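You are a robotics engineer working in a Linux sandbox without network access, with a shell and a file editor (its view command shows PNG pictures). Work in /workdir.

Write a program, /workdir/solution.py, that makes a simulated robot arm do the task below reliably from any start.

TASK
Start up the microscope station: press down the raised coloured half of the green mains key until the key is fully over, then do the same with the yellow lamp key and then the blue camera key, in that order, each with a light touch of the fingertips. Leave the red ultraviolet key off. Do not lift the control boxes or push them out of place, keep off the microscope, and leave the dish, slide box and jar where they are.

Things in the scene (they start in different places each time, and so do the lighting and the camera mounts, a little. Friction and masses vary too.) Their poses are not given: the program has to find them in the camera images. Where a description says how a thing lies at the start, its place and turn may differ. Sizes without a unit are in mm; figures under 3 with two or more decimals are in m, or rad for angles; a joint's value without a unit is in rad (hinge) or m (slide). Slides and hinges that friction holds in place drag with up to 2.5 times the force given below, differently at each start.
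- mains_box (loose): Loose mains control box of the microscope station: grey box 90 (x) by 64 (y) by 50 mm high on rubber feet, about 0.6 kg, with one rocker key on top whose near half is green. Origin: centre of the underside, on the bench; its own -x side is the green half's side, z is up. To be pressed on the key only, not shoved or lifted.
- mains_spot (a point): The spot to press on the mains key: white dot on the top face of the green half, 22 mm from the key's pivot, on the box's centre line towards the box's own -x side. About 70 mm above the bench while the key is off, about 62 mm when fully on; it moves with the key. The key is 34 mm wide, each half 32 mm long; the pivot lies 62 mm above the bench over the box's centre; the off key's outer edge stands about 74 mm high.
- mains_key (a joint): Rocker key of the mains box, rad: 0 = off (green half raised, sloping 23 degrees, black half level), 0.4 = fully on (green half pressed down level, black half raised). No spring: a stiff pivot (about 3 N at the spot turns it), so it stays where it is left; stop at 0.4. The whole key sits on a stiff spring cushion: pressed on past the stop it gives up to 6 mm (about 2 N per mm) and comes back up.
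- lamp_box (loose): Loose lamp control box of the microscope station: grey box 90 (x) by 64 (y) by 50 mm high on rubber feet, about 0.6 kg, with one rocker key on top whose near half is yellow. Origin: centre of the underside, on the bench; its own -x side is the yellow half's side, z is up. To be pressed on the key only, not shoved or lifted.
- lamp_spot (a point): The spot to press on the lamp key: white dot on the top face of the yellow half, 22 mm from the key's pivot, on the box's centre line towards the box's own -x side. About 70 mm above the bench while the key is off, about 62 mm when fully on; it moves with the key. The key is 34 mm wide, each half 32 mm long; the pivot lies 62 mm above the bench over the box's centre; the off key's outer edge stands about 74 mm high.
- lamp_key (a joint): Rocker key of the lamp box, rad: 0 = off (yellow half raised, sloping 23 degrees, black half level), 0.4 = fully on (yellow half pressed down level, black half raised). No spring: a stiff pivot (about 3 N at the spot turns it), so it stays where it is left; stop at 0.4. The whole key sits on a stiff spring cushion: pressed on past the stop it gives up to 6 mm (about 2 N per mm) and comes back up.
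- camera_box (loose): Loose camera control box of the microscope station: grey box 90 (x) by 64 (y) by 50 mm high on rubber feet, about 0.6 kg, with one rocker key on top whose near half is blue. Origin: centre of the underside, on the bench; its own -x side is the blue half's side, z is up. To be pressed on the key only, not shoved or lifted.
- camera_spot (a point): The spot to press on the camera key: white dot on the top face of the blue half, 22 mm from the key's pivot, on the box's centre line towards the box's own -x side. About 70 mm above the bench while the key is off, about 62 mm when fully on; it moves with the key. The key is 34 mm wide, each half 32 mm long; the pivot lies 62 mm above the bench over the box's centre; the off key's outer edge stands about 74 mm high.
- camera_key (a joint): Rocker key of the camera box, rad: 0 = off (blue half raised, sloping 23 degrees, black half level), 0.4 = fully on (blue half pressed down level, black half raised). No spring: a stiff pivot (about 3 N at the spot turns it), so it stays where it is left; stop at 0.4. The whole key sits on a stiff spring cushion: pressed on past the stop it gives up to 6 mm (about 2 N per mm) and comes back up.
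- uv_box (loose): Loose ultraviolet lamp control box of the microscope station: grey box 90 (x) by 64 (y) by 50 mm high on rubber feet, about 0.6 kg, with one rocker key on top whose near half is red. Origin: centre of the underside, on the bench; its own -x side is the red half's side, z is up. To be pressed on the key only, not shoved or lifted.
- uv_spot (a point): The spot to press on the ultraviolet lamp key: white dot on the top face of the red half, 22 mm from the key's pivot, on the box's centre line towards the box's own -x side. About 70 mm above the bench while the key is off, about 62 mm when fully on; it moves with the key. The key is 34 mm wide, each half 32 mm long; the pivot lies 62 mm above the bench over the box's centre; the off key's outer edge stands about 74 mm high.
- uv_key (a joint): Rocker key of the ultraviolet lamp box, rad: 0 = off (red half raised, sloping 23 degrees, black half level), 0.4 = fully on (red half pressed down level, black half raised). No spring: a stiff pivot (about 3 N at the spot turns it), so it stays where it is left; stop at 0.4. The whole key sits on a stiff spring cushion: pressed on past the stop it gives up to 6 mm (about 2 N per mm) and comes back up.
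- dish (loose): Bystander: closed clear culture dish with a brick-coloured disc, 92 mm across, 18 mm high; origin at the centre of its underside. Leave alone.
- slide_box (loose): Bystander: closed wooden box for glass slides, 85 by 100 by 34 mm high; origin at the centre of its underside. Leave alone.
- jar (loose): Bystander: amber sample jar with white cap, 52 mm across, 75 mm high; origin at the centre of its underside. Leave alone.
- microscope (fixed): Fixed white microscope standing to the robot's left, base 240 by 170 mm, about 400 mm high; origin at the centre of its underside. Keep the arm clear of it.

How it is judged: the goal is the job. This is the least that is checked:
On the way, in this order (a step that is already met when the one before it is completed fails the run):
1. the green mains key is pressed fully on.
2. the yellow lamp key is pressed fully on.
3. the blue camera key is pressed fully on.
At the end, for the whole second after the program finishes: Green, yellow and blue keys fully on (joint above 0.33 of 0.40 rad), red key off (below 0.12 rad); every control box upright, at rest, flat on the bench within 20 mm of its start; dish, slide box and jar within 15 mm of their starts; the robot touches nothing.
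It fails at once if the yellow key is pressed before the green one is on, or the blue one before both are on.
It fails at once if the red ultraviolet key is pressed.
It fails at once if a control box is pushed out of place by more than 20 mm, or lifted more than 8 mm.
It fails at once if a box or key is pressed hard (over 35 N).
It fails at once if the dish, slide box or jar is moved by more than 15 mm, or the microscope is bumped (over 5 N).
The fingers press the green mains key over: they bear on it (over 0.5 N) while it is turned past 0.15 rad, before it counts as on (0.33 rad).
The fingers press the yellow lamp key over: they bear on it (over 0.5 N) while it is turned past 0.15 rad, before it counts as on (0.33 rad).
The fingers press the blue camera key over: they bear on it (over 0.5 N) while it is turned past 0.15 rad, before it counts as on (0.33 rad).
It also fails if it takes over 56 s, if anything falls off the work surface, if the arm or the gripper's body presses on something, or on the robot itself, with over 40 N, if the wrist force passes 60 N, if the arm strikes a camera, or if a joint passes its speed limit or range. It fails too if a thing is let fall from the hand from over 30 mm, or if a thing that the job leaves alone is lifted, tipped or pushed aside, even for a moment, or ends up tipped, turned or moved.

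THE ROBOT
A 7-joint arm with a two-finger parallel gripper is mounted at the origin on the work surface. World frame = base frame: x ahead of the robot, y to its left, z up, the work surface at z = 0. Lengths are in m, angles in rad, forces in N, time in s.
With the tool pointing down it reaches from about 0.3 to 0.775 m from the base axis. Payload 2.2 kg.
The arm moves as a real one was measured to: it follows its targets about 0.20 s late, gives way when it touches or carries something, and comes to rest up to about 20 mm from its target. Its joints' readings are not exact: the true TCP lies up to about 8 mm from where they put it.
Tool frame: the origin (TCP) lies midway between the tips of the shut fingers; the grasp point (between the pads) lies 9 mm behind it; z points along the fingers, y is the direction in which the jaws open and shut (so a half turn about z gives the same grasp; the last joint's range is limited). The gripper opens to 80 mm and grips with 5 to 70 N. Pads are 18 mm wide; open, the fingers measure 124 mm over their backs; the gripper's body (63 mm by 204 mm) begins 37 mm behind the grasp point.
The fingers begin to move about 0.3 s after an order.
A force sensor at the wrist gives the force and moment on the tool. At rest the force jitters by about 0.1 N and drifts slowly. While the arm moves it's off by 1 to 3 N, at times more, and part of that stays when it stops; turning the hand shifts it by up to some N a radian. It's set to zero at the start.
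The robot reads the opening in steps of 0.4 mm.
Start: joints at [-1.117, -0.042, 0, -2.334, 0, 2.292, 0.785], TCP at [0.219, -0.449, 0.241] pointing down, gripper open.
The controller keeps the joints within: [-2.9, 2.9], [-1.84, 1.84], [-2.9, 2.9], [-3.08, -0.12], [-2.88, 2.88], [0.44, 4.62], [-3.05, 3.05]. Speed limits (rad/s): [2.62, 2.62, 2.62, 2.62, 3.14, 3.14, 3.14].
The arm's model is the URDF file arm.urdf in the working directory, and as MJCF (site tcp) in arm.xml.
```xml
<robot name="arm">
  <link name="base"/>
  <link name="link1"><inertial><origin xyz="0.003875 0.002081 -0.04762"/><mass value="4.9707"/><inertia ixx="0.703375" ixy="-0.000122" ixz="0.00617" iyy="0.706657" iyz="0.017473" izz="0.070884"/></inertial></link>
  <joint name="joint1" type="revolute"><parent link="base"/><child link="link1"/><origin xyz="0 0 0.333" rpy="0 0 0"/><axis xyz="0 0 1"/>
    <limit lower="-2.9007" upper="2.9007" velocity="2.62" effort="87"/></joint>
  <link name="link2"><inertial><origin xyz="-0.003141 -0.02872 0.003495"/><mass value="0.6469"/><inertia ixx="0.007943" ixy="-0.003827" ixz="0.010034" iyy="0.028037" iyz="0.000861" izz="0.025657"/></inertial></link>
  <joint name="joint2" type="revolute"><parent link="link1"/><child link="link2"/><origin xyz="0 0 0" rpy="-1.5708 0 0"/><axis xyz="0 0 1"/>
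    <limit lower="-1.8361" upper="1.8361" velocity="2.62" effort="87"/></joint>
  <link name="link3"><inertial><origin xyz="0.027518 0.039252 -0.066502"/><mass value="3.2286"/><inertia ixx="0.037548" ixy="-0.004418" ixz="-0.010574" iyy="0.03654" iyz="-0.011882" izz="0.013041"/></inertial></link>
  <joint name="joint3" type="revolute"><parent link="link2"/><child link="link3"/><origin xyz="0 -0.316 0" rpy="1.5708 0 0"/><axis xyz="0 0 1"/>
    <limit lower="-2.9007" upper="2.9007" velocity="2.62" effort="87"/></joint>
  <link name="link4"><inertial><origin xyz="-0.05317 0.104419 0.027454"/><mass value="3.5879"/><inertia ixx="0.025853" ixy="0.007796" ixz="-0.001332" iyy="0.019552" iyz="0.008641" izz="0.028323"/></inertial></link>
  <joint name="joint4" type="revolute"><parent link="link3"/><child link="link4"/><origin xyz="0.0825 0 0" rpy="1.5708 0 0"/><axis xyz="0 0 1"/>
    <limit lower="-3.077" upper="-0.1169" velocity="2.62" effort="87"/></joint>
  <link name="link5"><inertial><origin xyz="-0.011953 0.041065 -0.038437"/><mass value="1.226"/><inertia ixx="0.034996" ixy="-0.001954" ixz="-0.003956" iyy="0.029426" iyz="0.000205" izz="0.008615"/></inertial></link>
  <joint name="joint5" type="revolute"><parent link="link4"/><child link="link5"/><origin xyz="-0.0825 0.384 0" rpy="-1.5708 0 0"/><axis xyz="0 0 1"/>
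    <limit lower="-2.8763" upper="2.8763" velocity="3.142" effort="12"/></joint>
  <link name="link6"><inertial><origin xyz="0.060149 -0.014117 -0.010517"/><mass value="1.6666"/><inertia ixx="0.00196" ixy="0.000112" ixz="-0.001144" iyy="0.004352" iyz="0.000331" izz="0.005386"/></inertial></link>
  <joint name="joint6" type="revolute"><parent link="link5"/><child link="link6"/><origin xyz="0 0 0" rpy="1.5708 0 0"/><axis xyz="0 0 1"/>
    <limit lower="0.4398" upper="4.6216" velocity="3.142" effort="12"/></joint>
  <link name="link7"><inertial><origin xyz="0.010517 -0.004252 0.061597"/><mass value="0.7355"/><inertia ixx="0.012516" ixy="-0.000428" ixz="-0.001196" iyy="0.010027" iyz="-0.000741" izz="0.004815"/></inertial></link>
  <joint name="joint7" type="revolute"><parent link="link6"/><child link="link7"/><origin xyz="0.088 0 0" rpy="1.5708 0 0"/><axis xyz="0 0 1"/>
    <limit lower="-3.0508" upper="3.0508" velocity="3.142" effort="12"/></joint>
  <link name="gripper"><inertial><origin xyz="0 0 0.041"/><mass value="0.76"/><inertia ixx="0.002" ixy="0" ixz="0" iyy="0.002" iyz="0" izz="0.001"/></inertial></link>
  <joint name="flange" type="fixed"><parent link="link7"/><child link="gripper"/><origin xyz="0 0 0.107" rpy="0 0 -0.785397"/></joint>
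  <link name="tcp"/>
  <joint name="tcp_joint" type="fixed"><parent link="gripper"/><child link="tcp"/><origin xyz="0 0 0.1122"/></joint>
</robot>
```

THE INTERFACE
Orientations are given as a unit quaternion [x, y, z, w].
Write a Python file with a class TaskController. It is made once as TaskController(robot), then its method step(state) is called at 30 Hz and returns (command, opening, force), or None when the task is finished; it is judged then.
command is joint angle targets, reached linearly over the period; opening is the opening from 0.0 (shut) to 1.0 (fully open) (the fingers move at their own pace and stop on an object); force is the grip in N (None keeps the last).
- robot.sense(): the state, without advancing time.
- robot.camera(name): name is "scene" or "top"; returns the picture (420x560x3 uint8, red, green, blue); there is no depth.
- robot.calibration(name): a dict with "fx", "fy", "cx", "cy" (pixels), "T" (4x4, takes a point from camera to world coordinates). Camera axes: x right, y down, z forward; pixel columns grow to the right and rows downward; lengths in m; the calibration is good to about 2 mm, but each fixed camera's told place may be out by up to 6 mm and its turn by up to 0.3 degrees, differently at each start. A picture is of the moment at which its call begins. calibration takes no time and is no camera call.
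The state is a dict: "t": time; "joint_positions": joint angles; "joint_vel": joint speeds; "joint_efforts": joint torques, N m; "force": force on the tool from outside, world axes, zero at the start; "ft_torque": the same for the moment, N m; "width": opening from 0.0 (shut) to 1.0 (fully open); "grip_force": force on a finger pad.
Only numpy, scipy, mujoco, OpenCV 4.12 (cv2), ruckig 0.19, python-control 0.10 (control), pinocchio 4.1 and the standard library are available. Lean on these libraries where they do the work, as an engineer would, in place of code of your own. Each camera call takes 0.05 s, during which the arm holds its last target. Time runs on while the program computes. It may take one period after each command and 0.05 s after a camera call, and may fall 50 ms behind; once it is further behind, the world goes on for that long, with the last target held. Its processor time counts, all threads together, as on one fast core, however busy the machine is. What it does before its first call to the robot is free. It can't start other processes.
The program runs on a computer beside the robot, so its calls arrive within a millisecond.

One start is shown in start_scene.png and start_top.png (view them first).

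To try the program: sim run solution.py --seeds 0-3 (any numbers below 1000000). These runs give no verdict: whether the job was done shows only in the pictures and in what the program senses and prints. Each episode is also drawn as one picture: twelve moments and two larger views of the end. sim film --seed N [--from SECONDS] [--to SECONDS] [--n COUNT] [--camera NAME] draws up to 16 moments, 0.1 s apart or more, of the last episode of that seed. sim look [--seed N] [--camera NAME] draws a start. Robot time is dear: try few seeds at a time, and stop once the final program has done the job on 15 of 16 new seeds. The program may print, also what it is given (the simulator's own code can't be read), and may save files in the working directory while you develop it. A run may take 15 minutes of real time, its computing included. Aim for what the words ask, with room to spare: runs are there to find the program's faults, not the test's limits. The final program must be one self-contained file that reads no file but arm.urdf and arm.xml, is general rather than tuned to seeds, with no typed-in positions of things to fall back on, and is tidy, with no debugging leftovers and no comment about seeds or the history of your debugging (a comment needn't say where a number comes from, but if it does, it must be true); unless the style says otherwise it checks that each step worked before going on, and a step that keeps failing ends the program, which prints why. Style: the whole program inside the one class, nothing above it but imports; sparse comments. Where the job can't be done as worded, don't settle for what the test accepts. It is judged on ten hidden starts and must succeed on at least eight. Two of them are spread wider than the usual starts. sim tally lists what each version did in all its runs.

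View /workdir/start_scene.png

View /workdir/start_top.png

```bash
cd /workdir; ls -la; cat arm.xml; sim --help; nproc
```

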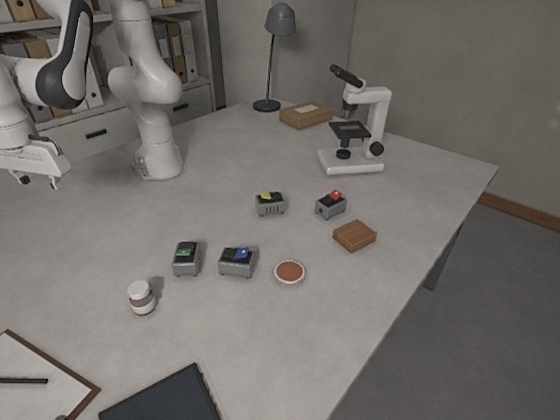

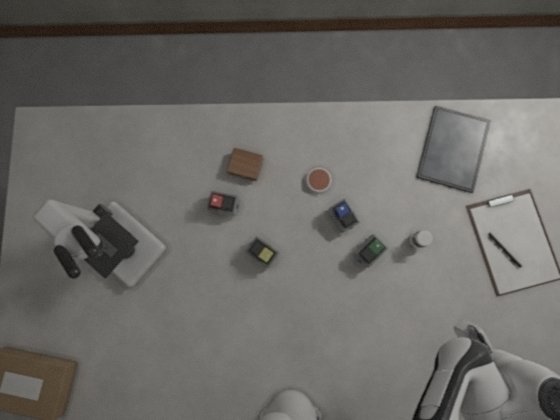

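```text
total 584
drwxr-xr-x  3 agent agent   4096 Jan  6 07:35 .
drwxr-xr-x 23 root  root    4096 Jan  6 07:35 ..
-rw-r--r--  1 agent agent   3568 Jan  1  1970 arm.urdf
-rw-r--r--  1 agent agent   2539 Jan  1  1970 arm.xml
drwxr-xr-x  2 agent agent   4096 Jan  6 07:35 pics
-rw-r--r--  1 agent agent 302820 Jan  1  1970 start_scene.png
-rw-r--r--  1 agent agent 271750 Jan  1  1970 start_top.png
<mujoco model="arm">
  <compiler angle="radian" eulerseq="XYZ"/>
  <worldbody>
    <body name="link1" pos="0 0 0.333" euler="0 0 0">
      <joint name="joint1" axis="0 0 1" range="-2.9007 2.9007" armature="0.159"/>
      <inertial pos="0.003875 0.002081 -0.04762" mass="4.9707" fullinertia="0.703375 0.706657 0.070884 -0.000122 0.00617 0.017473"/>
      <body name="link2" pos="0 0 0" euler="-1.5708 0 0">
        <joint name="joint2" axis="0 0 1" range="-1.8361 1.8361" armature="0.119"/>
        <inertial pos="-0.003141 -0.02872 0.003495" mass="0.6469" fullinertia="0.007943 0.028037 0.025657 -0.003827 0.010034 0.000861"/>
        <body name="link3" pos="0 -0.316 0" euler="1.5708 0 0">
          <joint name="joint3" axis="0 0 1" range="-2.9007 2.9007" armature="0.101"/>
          <inertial pos="0.027518 0.039252 -0.066502" mass="3.2286" fullinertia="0.037548 0.03654 0.013041 -0.004418 -0.010574 -0.011882"/>
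          <body name="link4" pos="0.0825 0 0" euler="1.5708 0 0">
            <joint name="joint4" axis="0 0 1" range="-3.077 -0.1169" armature="0.0946"/>
            <inertial pos="-0.05317 0.104419 0.027454" mass="3.5879" fullinertia="0.025853 0.019552 0.028323 0.007796 -0.001332 0.008641"/>
            <body name="link5" pos="-0.0825 0.384 0" euler="-1.5708 0 0">
              <joint name="joint5" axis="0 0 1" range="-2.8763 2.8763" armature="0.0529"/>
              <inertial pos="-0.011953 0.041065 -0.038437" mass="1.226" fullinertia="0.034996 0.029426 0.008615 -0.001954 -0.003956 0.000205"/>
              <body name="link6" pos="0 0 0" euler="1.5708 0 0">
                <joint name="joint6" axis="0 0 1" range="0.4398 4.6216" armature="0.0323"/>
                <inertial pos="0.060149 -0.014117 -0.010517" mass="1.6666" fullinertia="0.00196 0.004352 0.005386 0.000112 -0.001144 0.000331"/>
                <body name="link7" pos="0.088 0 0" euler="1.5708 0 0">
                  <joint name="joint7" axis="0 0 1" range="-3.0508 3.0508" armature="0.027"/>
                  <inertial pos="0.010517 -0.004252 0.061597" mass="0.7355" fullinertia="0.012516 0.010027 0.004815 -0.000428 -0.001196 -0.000741"/>
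                  <body name="gripper" pos="0 0 0.107" euler="0 0 -0.785397">
                    <inertial pos="0 0 0.041" mass="0.76" diaginertia="0.002 0.002 0.001"/>
                    <site name="tcp" pos="0 0 0.1122"/>
                  </body>
                </body>
              </body>
            </body>
          </body>
        </body>
      </body>
    </body>
  </worldbody>
</mujoco>usage: sim [-h] {run,look,film,tally} ...

positional arguments:
  {run,look,film,tally}

options:
  -h, --help            show this help message and exit
4
```

```bash
cd /workdir; sim run --help; sim look --help; sim film --help; ls pics; python -c "
import cv2
a=cv2.imread('start_top.png')[130:290,190:450];b=cv2.imread('start_scene.png')[170:330,110:390]
import numpy as np
a=cv2.resize(a,None,fx=5,fy=5,interpolation=cv2.INTER_CUBIC);b=cv2.resize(b[:,:260],None,fx=5,fy=5,interpolation=cv2.INTER_CUBIC)
cv2.imwrite('z.png',np.vstack([a,b]))"
```

View /workdir/z.png

```text
usage: sim run [-h] [--seeds SEEDS] [--film] program

positional arguments:
  program

options:
  -h, --help     show this help message and exit
  --seeds SEEDS
  --film
usage: sim look [-h] [--seed SEED] [--camera CAMERA]

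options:
  -h, --help       show this help message and exit
  --seed SEED
  --camera CAMERA
usage: sim film [-h] [--seed SEED] [--from START] [--to STOP] [--n N]
                [--camera CAMERA]

options:
  -h, --help       show this help message and exit
  --seed SEED
  --from START
  --to STOP
  --n N
  --camera CAMERA
```

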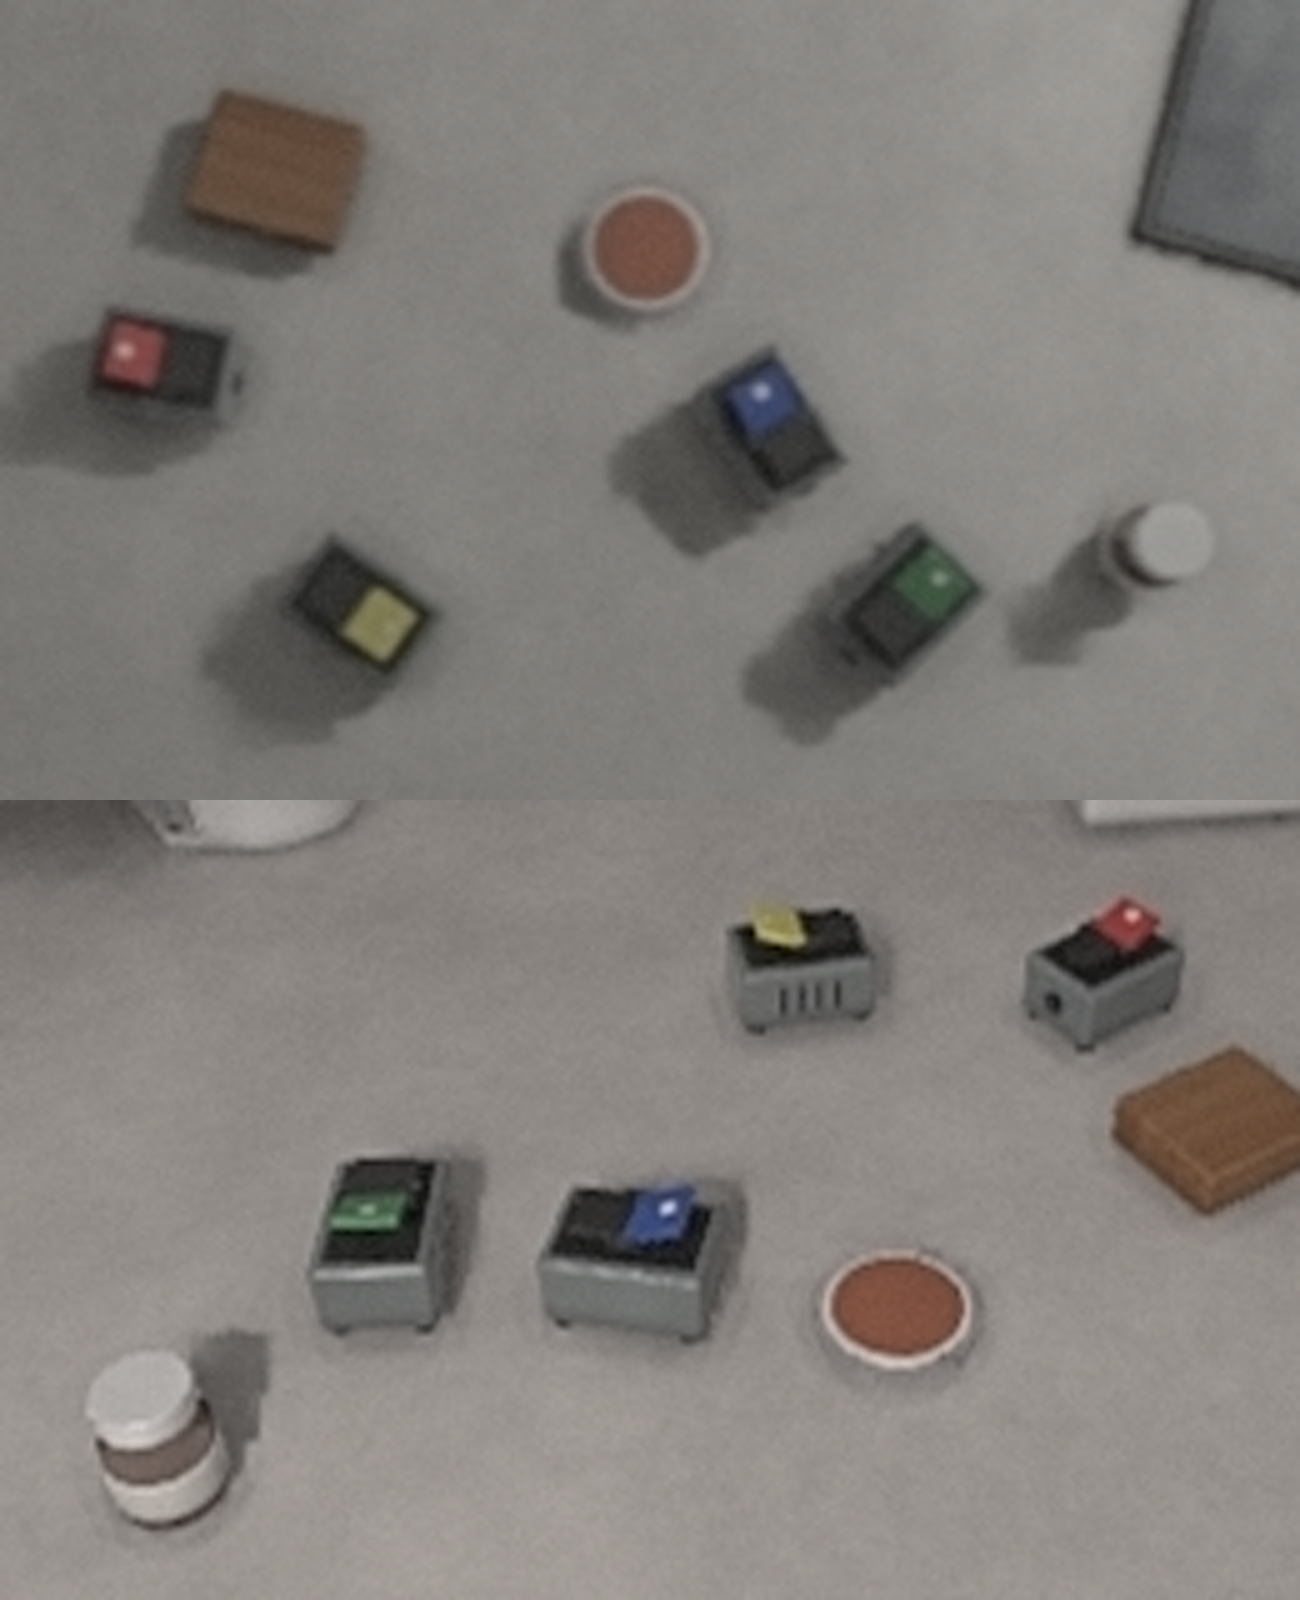

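```bash
cd /workdir; mkdir -p data; cat > grab.py <<'E'
import numpy as np, pickle, time, os
class TaskController:
    def __init__(s, robot): s.r=robot
    def step(s, st):
        d={'st':st}
        for c in ('top','scene'):
            d[c]=[s.r.camera(c) for _ in range(3)]; d[c+'_cal']=s.r.calibration(c)
        n=len([f for f in os.listdir('data') if f.startswith('g')])
        name='data/g%d_%06d.pkl'%(n,int(abs(d['top_cal']['T'][0][3])*1e6))
        pickle.dump(d,open(name,'wb')); print(name, st, d['top_cal'], d['scene_cal'])
        return None
E
time sim run grab.py --seeds 0-7; ls data pics
```

```text
seed 0: ran (1.6 s)
  peaks (forces smoothed over 0.04 s; joint_speed as a share of its limit): {'wrist_N': 0.05, 'joint_speed': 0.0}
  printed:
    data/g3_455060.pkl {'t': 0.0, 'joint_positions': array([-1.11710484e+00, -3.82144602e-02,  1.09096714e-04, -2.33779564e+00,
           -2.23562851e-07,  2.29208212e+00,  7.85409080e-01]), 'joint_vel': array([-0.00265911, -0.00070339, -0.00219209,  0.00047792,  0.00158941,
            0.0042071 ,  0.00020765]), 'joint_efforts': array([-3.04971971e-02, -2.76557029e+01, -2.43128821e-02,  2.15716100e+01,
            4.63556254e-01,  2.53141696e+00,  4.54070960e-02]), 'force': array([0., 0., 0.]), 'ft_torque': array([-0.00274113, -0.00177306, -0.00412309]), 'grip_force': 0.0, 'width': 0.9977142857142857} {'fx': 370.58755977804594, 'fy': 370.58755977804594, 'cx': 281.21151769129386, 'cy': 214.47060575515601, 'T': array([[-0.00732686, -0.99080817,  0.13507585,  0.45506095],
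           [-0.99997138,  0.00700478, -0.00285955, -0.00638504],
           [ 0.00188709, -0.13509294, -0.99083113,  1.20188693],
           [ 0.        ,  0.        ,  0.        ,  1.        ]])} {'fx': 335.07273519984193, 'fy': 335.07273519984193, 'cx': 279.7635858660979, 'cy': 212.99974103220555, 'T': array([[ 0.7834567 ,  0.40117823, -0.47460682,  1.07710933],
           [ 0.62144447, -0.50386836,  0.59993621, -0.6019469 ],
           [ 0.00154199, -0.76496582, -0.64406903,  0.71703878],
           [ 0.        ,  0.        ,  0.        ,  1.        ]])}
seed 1: ran (1.6 s)
  peaks (forces smoothed over 0.04 s; joint_speed as a share of its limit): {'wrist_N': 0.05, 'joint_speed': 0.0}
  printed:
    data/g0_437554.pkl {'t': 0.0, 'joint_positions': array([-1.11709908e+00, -3.82091824e-02,  1.01065281e-04, -2.33780137e+00,
            1.40328310e-06,  2.29209735e+00,  7.85397697e-01]), 'joint_vel': array([-0.00227593,  0.00026974,  0.00280718,  0.00274477,  0.00191833,
            0.00221812,  0.00095836]), 'joint_efforts': array([-2.62800304e-02, -2.76243232e+01, -9.22750428e-03,  2.16089641e+01,
            4.91508915e-01,  2.54346897e+00,  4.49157739e-02]), 'force': array([0., 0., 0.]), 'ft_torque': array([ 0.00406871, -0.00930901,  0.00275417]), 'grip_force': 0.0, 'width': 0.9977142857142857} {'fx': 370.58755977804594, 'fy': 370.58755977804594, 'cx': 281.21151769129386, 'cy': 214.47060575515601, 'T': array([[-1.99893563e-02, -9.89374563e-01,  1.44008331e-01,
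             4.37554927e-01],
           [-9.99793510e-01,  2.03074168e-02,  7.38935490e-04,
             4.18750585e-03],
           [-3.65552118e-03, -1.43963824e-01, -9.89576199e-01,
             1.22294633e+00],
           [ 0.00000000e+00,  0.00000000e+00,  0.00000000e+00,
             1.00000000e+00]])} {'fx': 335.07273519984193, 'fy': 335.07273519984193, 'cx': 279.7635858660979, 'cy': 212.99974103220555, 'T': array([[ 0.79312033,  0.37741737, -0.47803376,  1.07990275],
           [ 0.60901506, -0.4813815 ,  0.6303749 , -0.62336067],
           [ 0.00779783, -0.79109291, -0.61164631,  0.67866421],
           [ 0.        ,  0.        ,  0.        ,  1.        ]])}
seed 2: ran (1.6 s)
  peaks (forces smoothed over 0.04 s; joint_speed as a share of its limit): {'wrist_N': 0.05, 'joint_speed': 0.0}
  printed:
    data/g2_448984.pkl {'t': 0.0, 'joint_positions': array([-1.11709133e+00, -3.82089852e-02,  1.04769235e-04, -2.33779617e+00,
           -4.86236774e-06,  2.29210197e+00,  7.85401535e-01]), 'joint_vel': array([ 0.00159466,  0.00131522,  0.00154834, -0.00143238,  0.00159486,
            0.00088111,  0.00014838]), 'joint_efforts': array([-3.10632994e-02, -2.76531262e+01, -5.61269846e-02,  2.15712677e+01,
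            4.72153064e-01,  2.53354666e+00,  1.14649621e-02]), 'force': array([0., 0., 0.]), 'ft_torque': array([ 0.00102469,  0.00534587, -0.00291156]), 'grip_force': 0.0, 'width': 0.9977142857142857} {'fx': 370.58755977804594, 'fy': 370.58755977804594, 'cx': 281.21151769129386, 'cy': 214.47060575515601, 'T': array([[ 0.01448847, -0.99011764,  0.13948884,  0.44898432],
           [-0.99953396, -0.01809036, -0.02458877,  0.02114281],
           [ 0.02686918, -0.13906758, -0.98991831,  1.22825573],
           [ 0.        ,  0.        ,  0.        ,  1.        ]])} {'fx': 335.07273519984193, 'fy': 335.07273519984193, 'cx': 279.7635858660979, 'cy': 212.99974103220555, 'T': array([[ 0.78008688,  0.39174151, -0.48785556,  1.09641765],
           [ 0.62539188, -0.51150196,  0.58927986, -0.59578998],
           [-0.0186937 , -0.76479039, -0.64400792,  0.70280803],
           [ 0.        ,  0.        ,  0.        ,  1.        ]])}
seed 3: ran (1.6 s)
  peaks (forces smoothed over 0.04 s; joint_speed as a share of its limit): {'wrist_N': 0.05, 'joint_speed': 0.0}
  printed:
    data/g1_462014.pkl {'t': 0.0, 'joint_positions': array([-1.11709691e+00, -3.82100215e-02,  9.90171829e-05, -2.33779683e+00,
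            9.15428240e-06,  2.29209432e+00,  7.85403351e-01]), 'joint_vel': array([ 0.00022689,  0.00183237, -0.00053909, -0.00082228,  0.00032536,
           -0.00136521, -0.00019334]), 'joint_efforts': array([ 7.95300899e-04, -2.76397260e+01, -3.97439759e-02,  2.15426101e+01,
            4.71337249e-01,  2.55176024e+00,  5.14648567e-02]), 'force': array([0., 0., 0.]), 'ft_torque': array([-0.0027079 , -0.00376447, -0.00575653]), 'grip_force': 0.0, 'width': 0.9977142857142857} {'fx': 370.58755977804594, 'fy': 370.58755977804594, 'cx': 281.21151769129386, 'cy': 214.47060575515601, 'T': array([[ 0.0232976 , -0.99373544,  0.10930281,  0.46201404],
           [-0.99969951, -0.02232353,  0.01012703,  0.00434456],
           [-0.00762356, -0.1095059 , -0.99395691,  1.22916606],
           [ 0.        ,  0.        ,  0.        ,  1.        ]])} {'fx': 335.07273519984193, 'fy': 335.07273519984193, 'cx': 279.7635858660979, 'cy': 212.99974103220555, 'T': array([[ 0.77960914,  0.39905749, -0.4826621 ,  1.09564149],
           [ 0.62625079, -0.50219417,  0.59633125, -0.61123072],
           [-0.00441964, -0.76717282, -0.64142523,  0.70408292],
           [ 0.        ,  0.        ,  0.        ,  1.        ]])}
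seed 4: ran (1.6 s)
  peaks (forces smoothed over 0.04 s; joint_speed as a share of its limit): {'wrist_N': 0.05, 'joint_speed': 0.0}
  printed:
    data/g4_438610.pkl {'t': 0.0, 'joint_positions': array([-1.11709772e+00, -3.82089399e-02,  1.03142992e-04, -2.33779221e+00,
            2.60460740e-06,  2.29209392e+00,  7.85390853e-01]), 'joint_vel': array([-0.00079639, -0.00078179, -0.00122495,  0.00109591,  0.00133033,
           -0.00029575, -0.00020013]), 'joint_efforts': array([-1.98021401e-02, -2.76785220e+01, -5.12111458e-02,  2.15770224e+01,
            4.57062223e-01,  2.57485743e+00,  3.86322771e-03]), 'force': array([0., 0., 0.]), 'ft_torque': array([ 0.01069228, -0.00767964,  0.01148228]), 'grip_force': 0.0, 'width': 0.9977142857142857} {'fx': 370.58755977804594, 'fy': 370.58755977804594, 'cx': 281.21151769129386, 'cy': 214.47060575515601, 'T': array([[ 0.01192281, -0.98917782,  0.14623642,  0.438611  ],
           [-0.99982992, -0.00973551,  0.01566388, -0.0089154 ],
           [-0.01407067, -0.14639831, -0.98912565,  1.22633519],
           [ 0.        ,  0.        ,  0.        ,  1.        ]])} {'fx': 335.07273519984193, 'fy': 335.07273519984193, 'cx': 279.7635858660979, 'cy': 212.99974103220555, 'T': array([[ 0.77139206,  0.39033149, -0.50258891,  1.09321282],
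           [ 0.63628476, -0.48526083,  0.59971962, -0.58614784],
           [-0.00979726, -0.78240863, -0.62268833,  0.70372328],
           [ 0.        ,  0.        ,  0.        ,  1.        ]])}
seed 5: ran (1.6 s)
  peaks (forces smoothed over 0.04 s; joint_speed as a share of its limit): {'wrist_N': 0.05, 'joint_speed': 0.0}
  printed:
    data/g5_447508.pkl {'t': 0.0, 'joint_positions': array([-1.11709648e+00, -3.82150464e-02,  1.01645529e-04, -2.33780561e+00,
            3.69862059e-06,  2.29208669e+00,  7.85389109e-01]), 'joint_vel': array([-0.00132401, -0.00194092,  0.00077484,  0.00043708,  0.00148037,
           -0.00307571, -0.00171936]), 'joint_efforts': array([-6.71373541e-03, -2.76861436e+01, -2.24511307e-02,  2.15281662e+01,
            4.51399677e-01,  2.52575356e+00,  5.82126873e-02]), 'force': array([0., 0., 0.]), 'ft_torque': array([-0.00090362,  0.00241871,  0.00387721]), 'grip_force': 0.0, 'width': 0.9977142857142857} {'fx': 370.58755977804594, 'fy': 370.58755977804594, 'cx': 281.21151769129386, 'cy': 214.47060575515601, 'T': array([[-0.01612813, -0.9913063 ,  0.13058215,  0.44750821],
           [-0.99972659,  0.01377633, -0.01889347,  0.0160306 ],
           [ 0.01693027, -0.13085117, -0.99125745,  1.21400805],
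           [ 0.        ,  0.        ,  0.        ,  1.        ]])} {'fx': 335.07273519984193, 'fy': 335.07273519984193, 'cx': 279.7635858660979, 'cy': 212.99974103220555, 'T': array([[ 0.78700959,  0.39875639, -0.47075392,  1.083441  ],
           [ 0.61674959, -0.48952737,  0.61642753, -0.61415175],
           [ 0.01535749, -0.77547166, -0.63119557,  0.70291247],
           [ 0.        ,  0.        ,  0.        ,  1.        ]])}
seed 6: ran (1.6 s)
  peaks (forces smoothed over 0.04 s; joint_speed as a share of its limit): {'wrist_N': 0.05, 'joint_speed': 0.0}
  printed:
    data/g6_474674.pkl {'t': 0.0, 'joint_positions': array([-1.11710535e+00, -3.82159923e-02,  1.01437517e-04, -2.33779930e+00,
           -6.77626017e-06,  2.29210098e+00,  7.85399073e-01]), 'joint_vel': array([ 1.33965487e-04, -9.86920444e-04, -8.58160678e-04,  1.28973122e-03,
            8.58680237e-04, -4.55844897e-04,  4.80203022e-05]), 'joint_efforts': array([ 6.80938995e-03, -2.76259493e+01, -2.29737007e-02,  2.15772392e+01,
            4.37533776e-01,  2.54963149e+00,  2.30070618e-02]), 'force': array([0., 0., 0.]), 'ft_torque': array([0.004704  , 0.00171184, 0.00218175]), 'grip_force': 0.0, 'width': 0.9977142857142857} {'fx': 370.58755977804594, 'fy': 370.58755977804594, 'cx': 281.21151769129386, 'cy': 214.47060575515601, 'T': array([[ 0.01267869, -0.99281284,  0.11900381,  0.47467483],
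           [-0.99991501, -0.0129499 , -0.00150599, -0.0099672 ],
           [ 0.00303626, -0.1189746 , -0.99289266,  1.21641694],
           [ 0.        ,  0.        ,  0.        ,  1.        ]])} {'fx': 335.07273519984193, 'fy': 335.07273519984193, 'cx': 279.7635858660979, 'cy': 212.99974103220555, 'T': array([[ 0.7888921 ,  0.3910874 , -0.47402522,  1.07877182],
           [ 0.61451922, -0.49711675,  0.61256923, -0.60774547],
           [ 0.00392223, -0.77454863, -0.6325022 ,  0.7095799 ],
           [ 0.        ,  0.        ,  0.        ,  1.        ]])}
seed 7: ran (1.6 s)
  peaks (forces smoothed over 0.04 s; joint_speed as a share of its limit): {'wrist_N': 0.05, 'joint_speed': 0.0}
  printed:
    data/g7_434351.pkl {'t': 0.0, 'joint_positions': array([-1.11710324e+00, -3.82087435e-02,  1.00210449e-04, -2.33780782e+00,
            2.65103259e-06,  2.29208855e+00,  7.85398771e-01]), 'joint_vel': array([ 7.98406009e-05,  6.11832907e-04,  2.12836083e-03, -1.02380523e-03,
            1.29094961e-03,  1.25426919e-03, -1.18138265e-03]), 'joint_efforts': array([  0.03389089, -27.67488512,  -0.07516303,  21.60627787,
             0.45475501,   2.49768056,   0.04771344]), 'force': array([0., 0., 0.]), 'ft_torque': array([-0.00574205,  0.00384537,  0.01041734]), 'grip_force': 0.0, 'width': 0.9977142857142857} {'fx': 370.58755977804594, 'fy': 370.58755977804594, 'cx': 281.21151769129386, 'cy': 214.47060575515601, 'T': array([[ 0.02964606, -0.9886197 ,  0.14748629,  0.43435121],
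           [-0.99948083, -0.02745685,  0.01685773, -0.00523957],
           [-0.01261638, -0.14790948, -0.98892043,  1.20696257],
           [ 0.        ,  0.        ,  0.        ,  1.        ]])} {'fx': 335.07273519984193, 'fy': 335.07273519984193, 'cx': 279.7635858660979, 'cy': 212.99974103220555, 'T': array([[ 0.8066572 ,  0.35468036, -0.47276422,  1.07135831],
           [ 0.59054616, -0.51571117,  0.62072314, -0.6191281 ],
           [-0.02365148, -0.77989989, -0.62545725,  0.67800306],
           [ 0.        ,  0.        ,  0.        ,  1.        ]])}
8 run
data:
g0_437554.pkl
g1_462014.pkl
g2_448984.pkl
g3_455060.pkl
g4_438610.pkl
g5_447508.pkl
g6_474674.pkl
g7_434351.pkl

pics:

real	0m7.764s
user	0m0.020s
sys	0m0.008s
```

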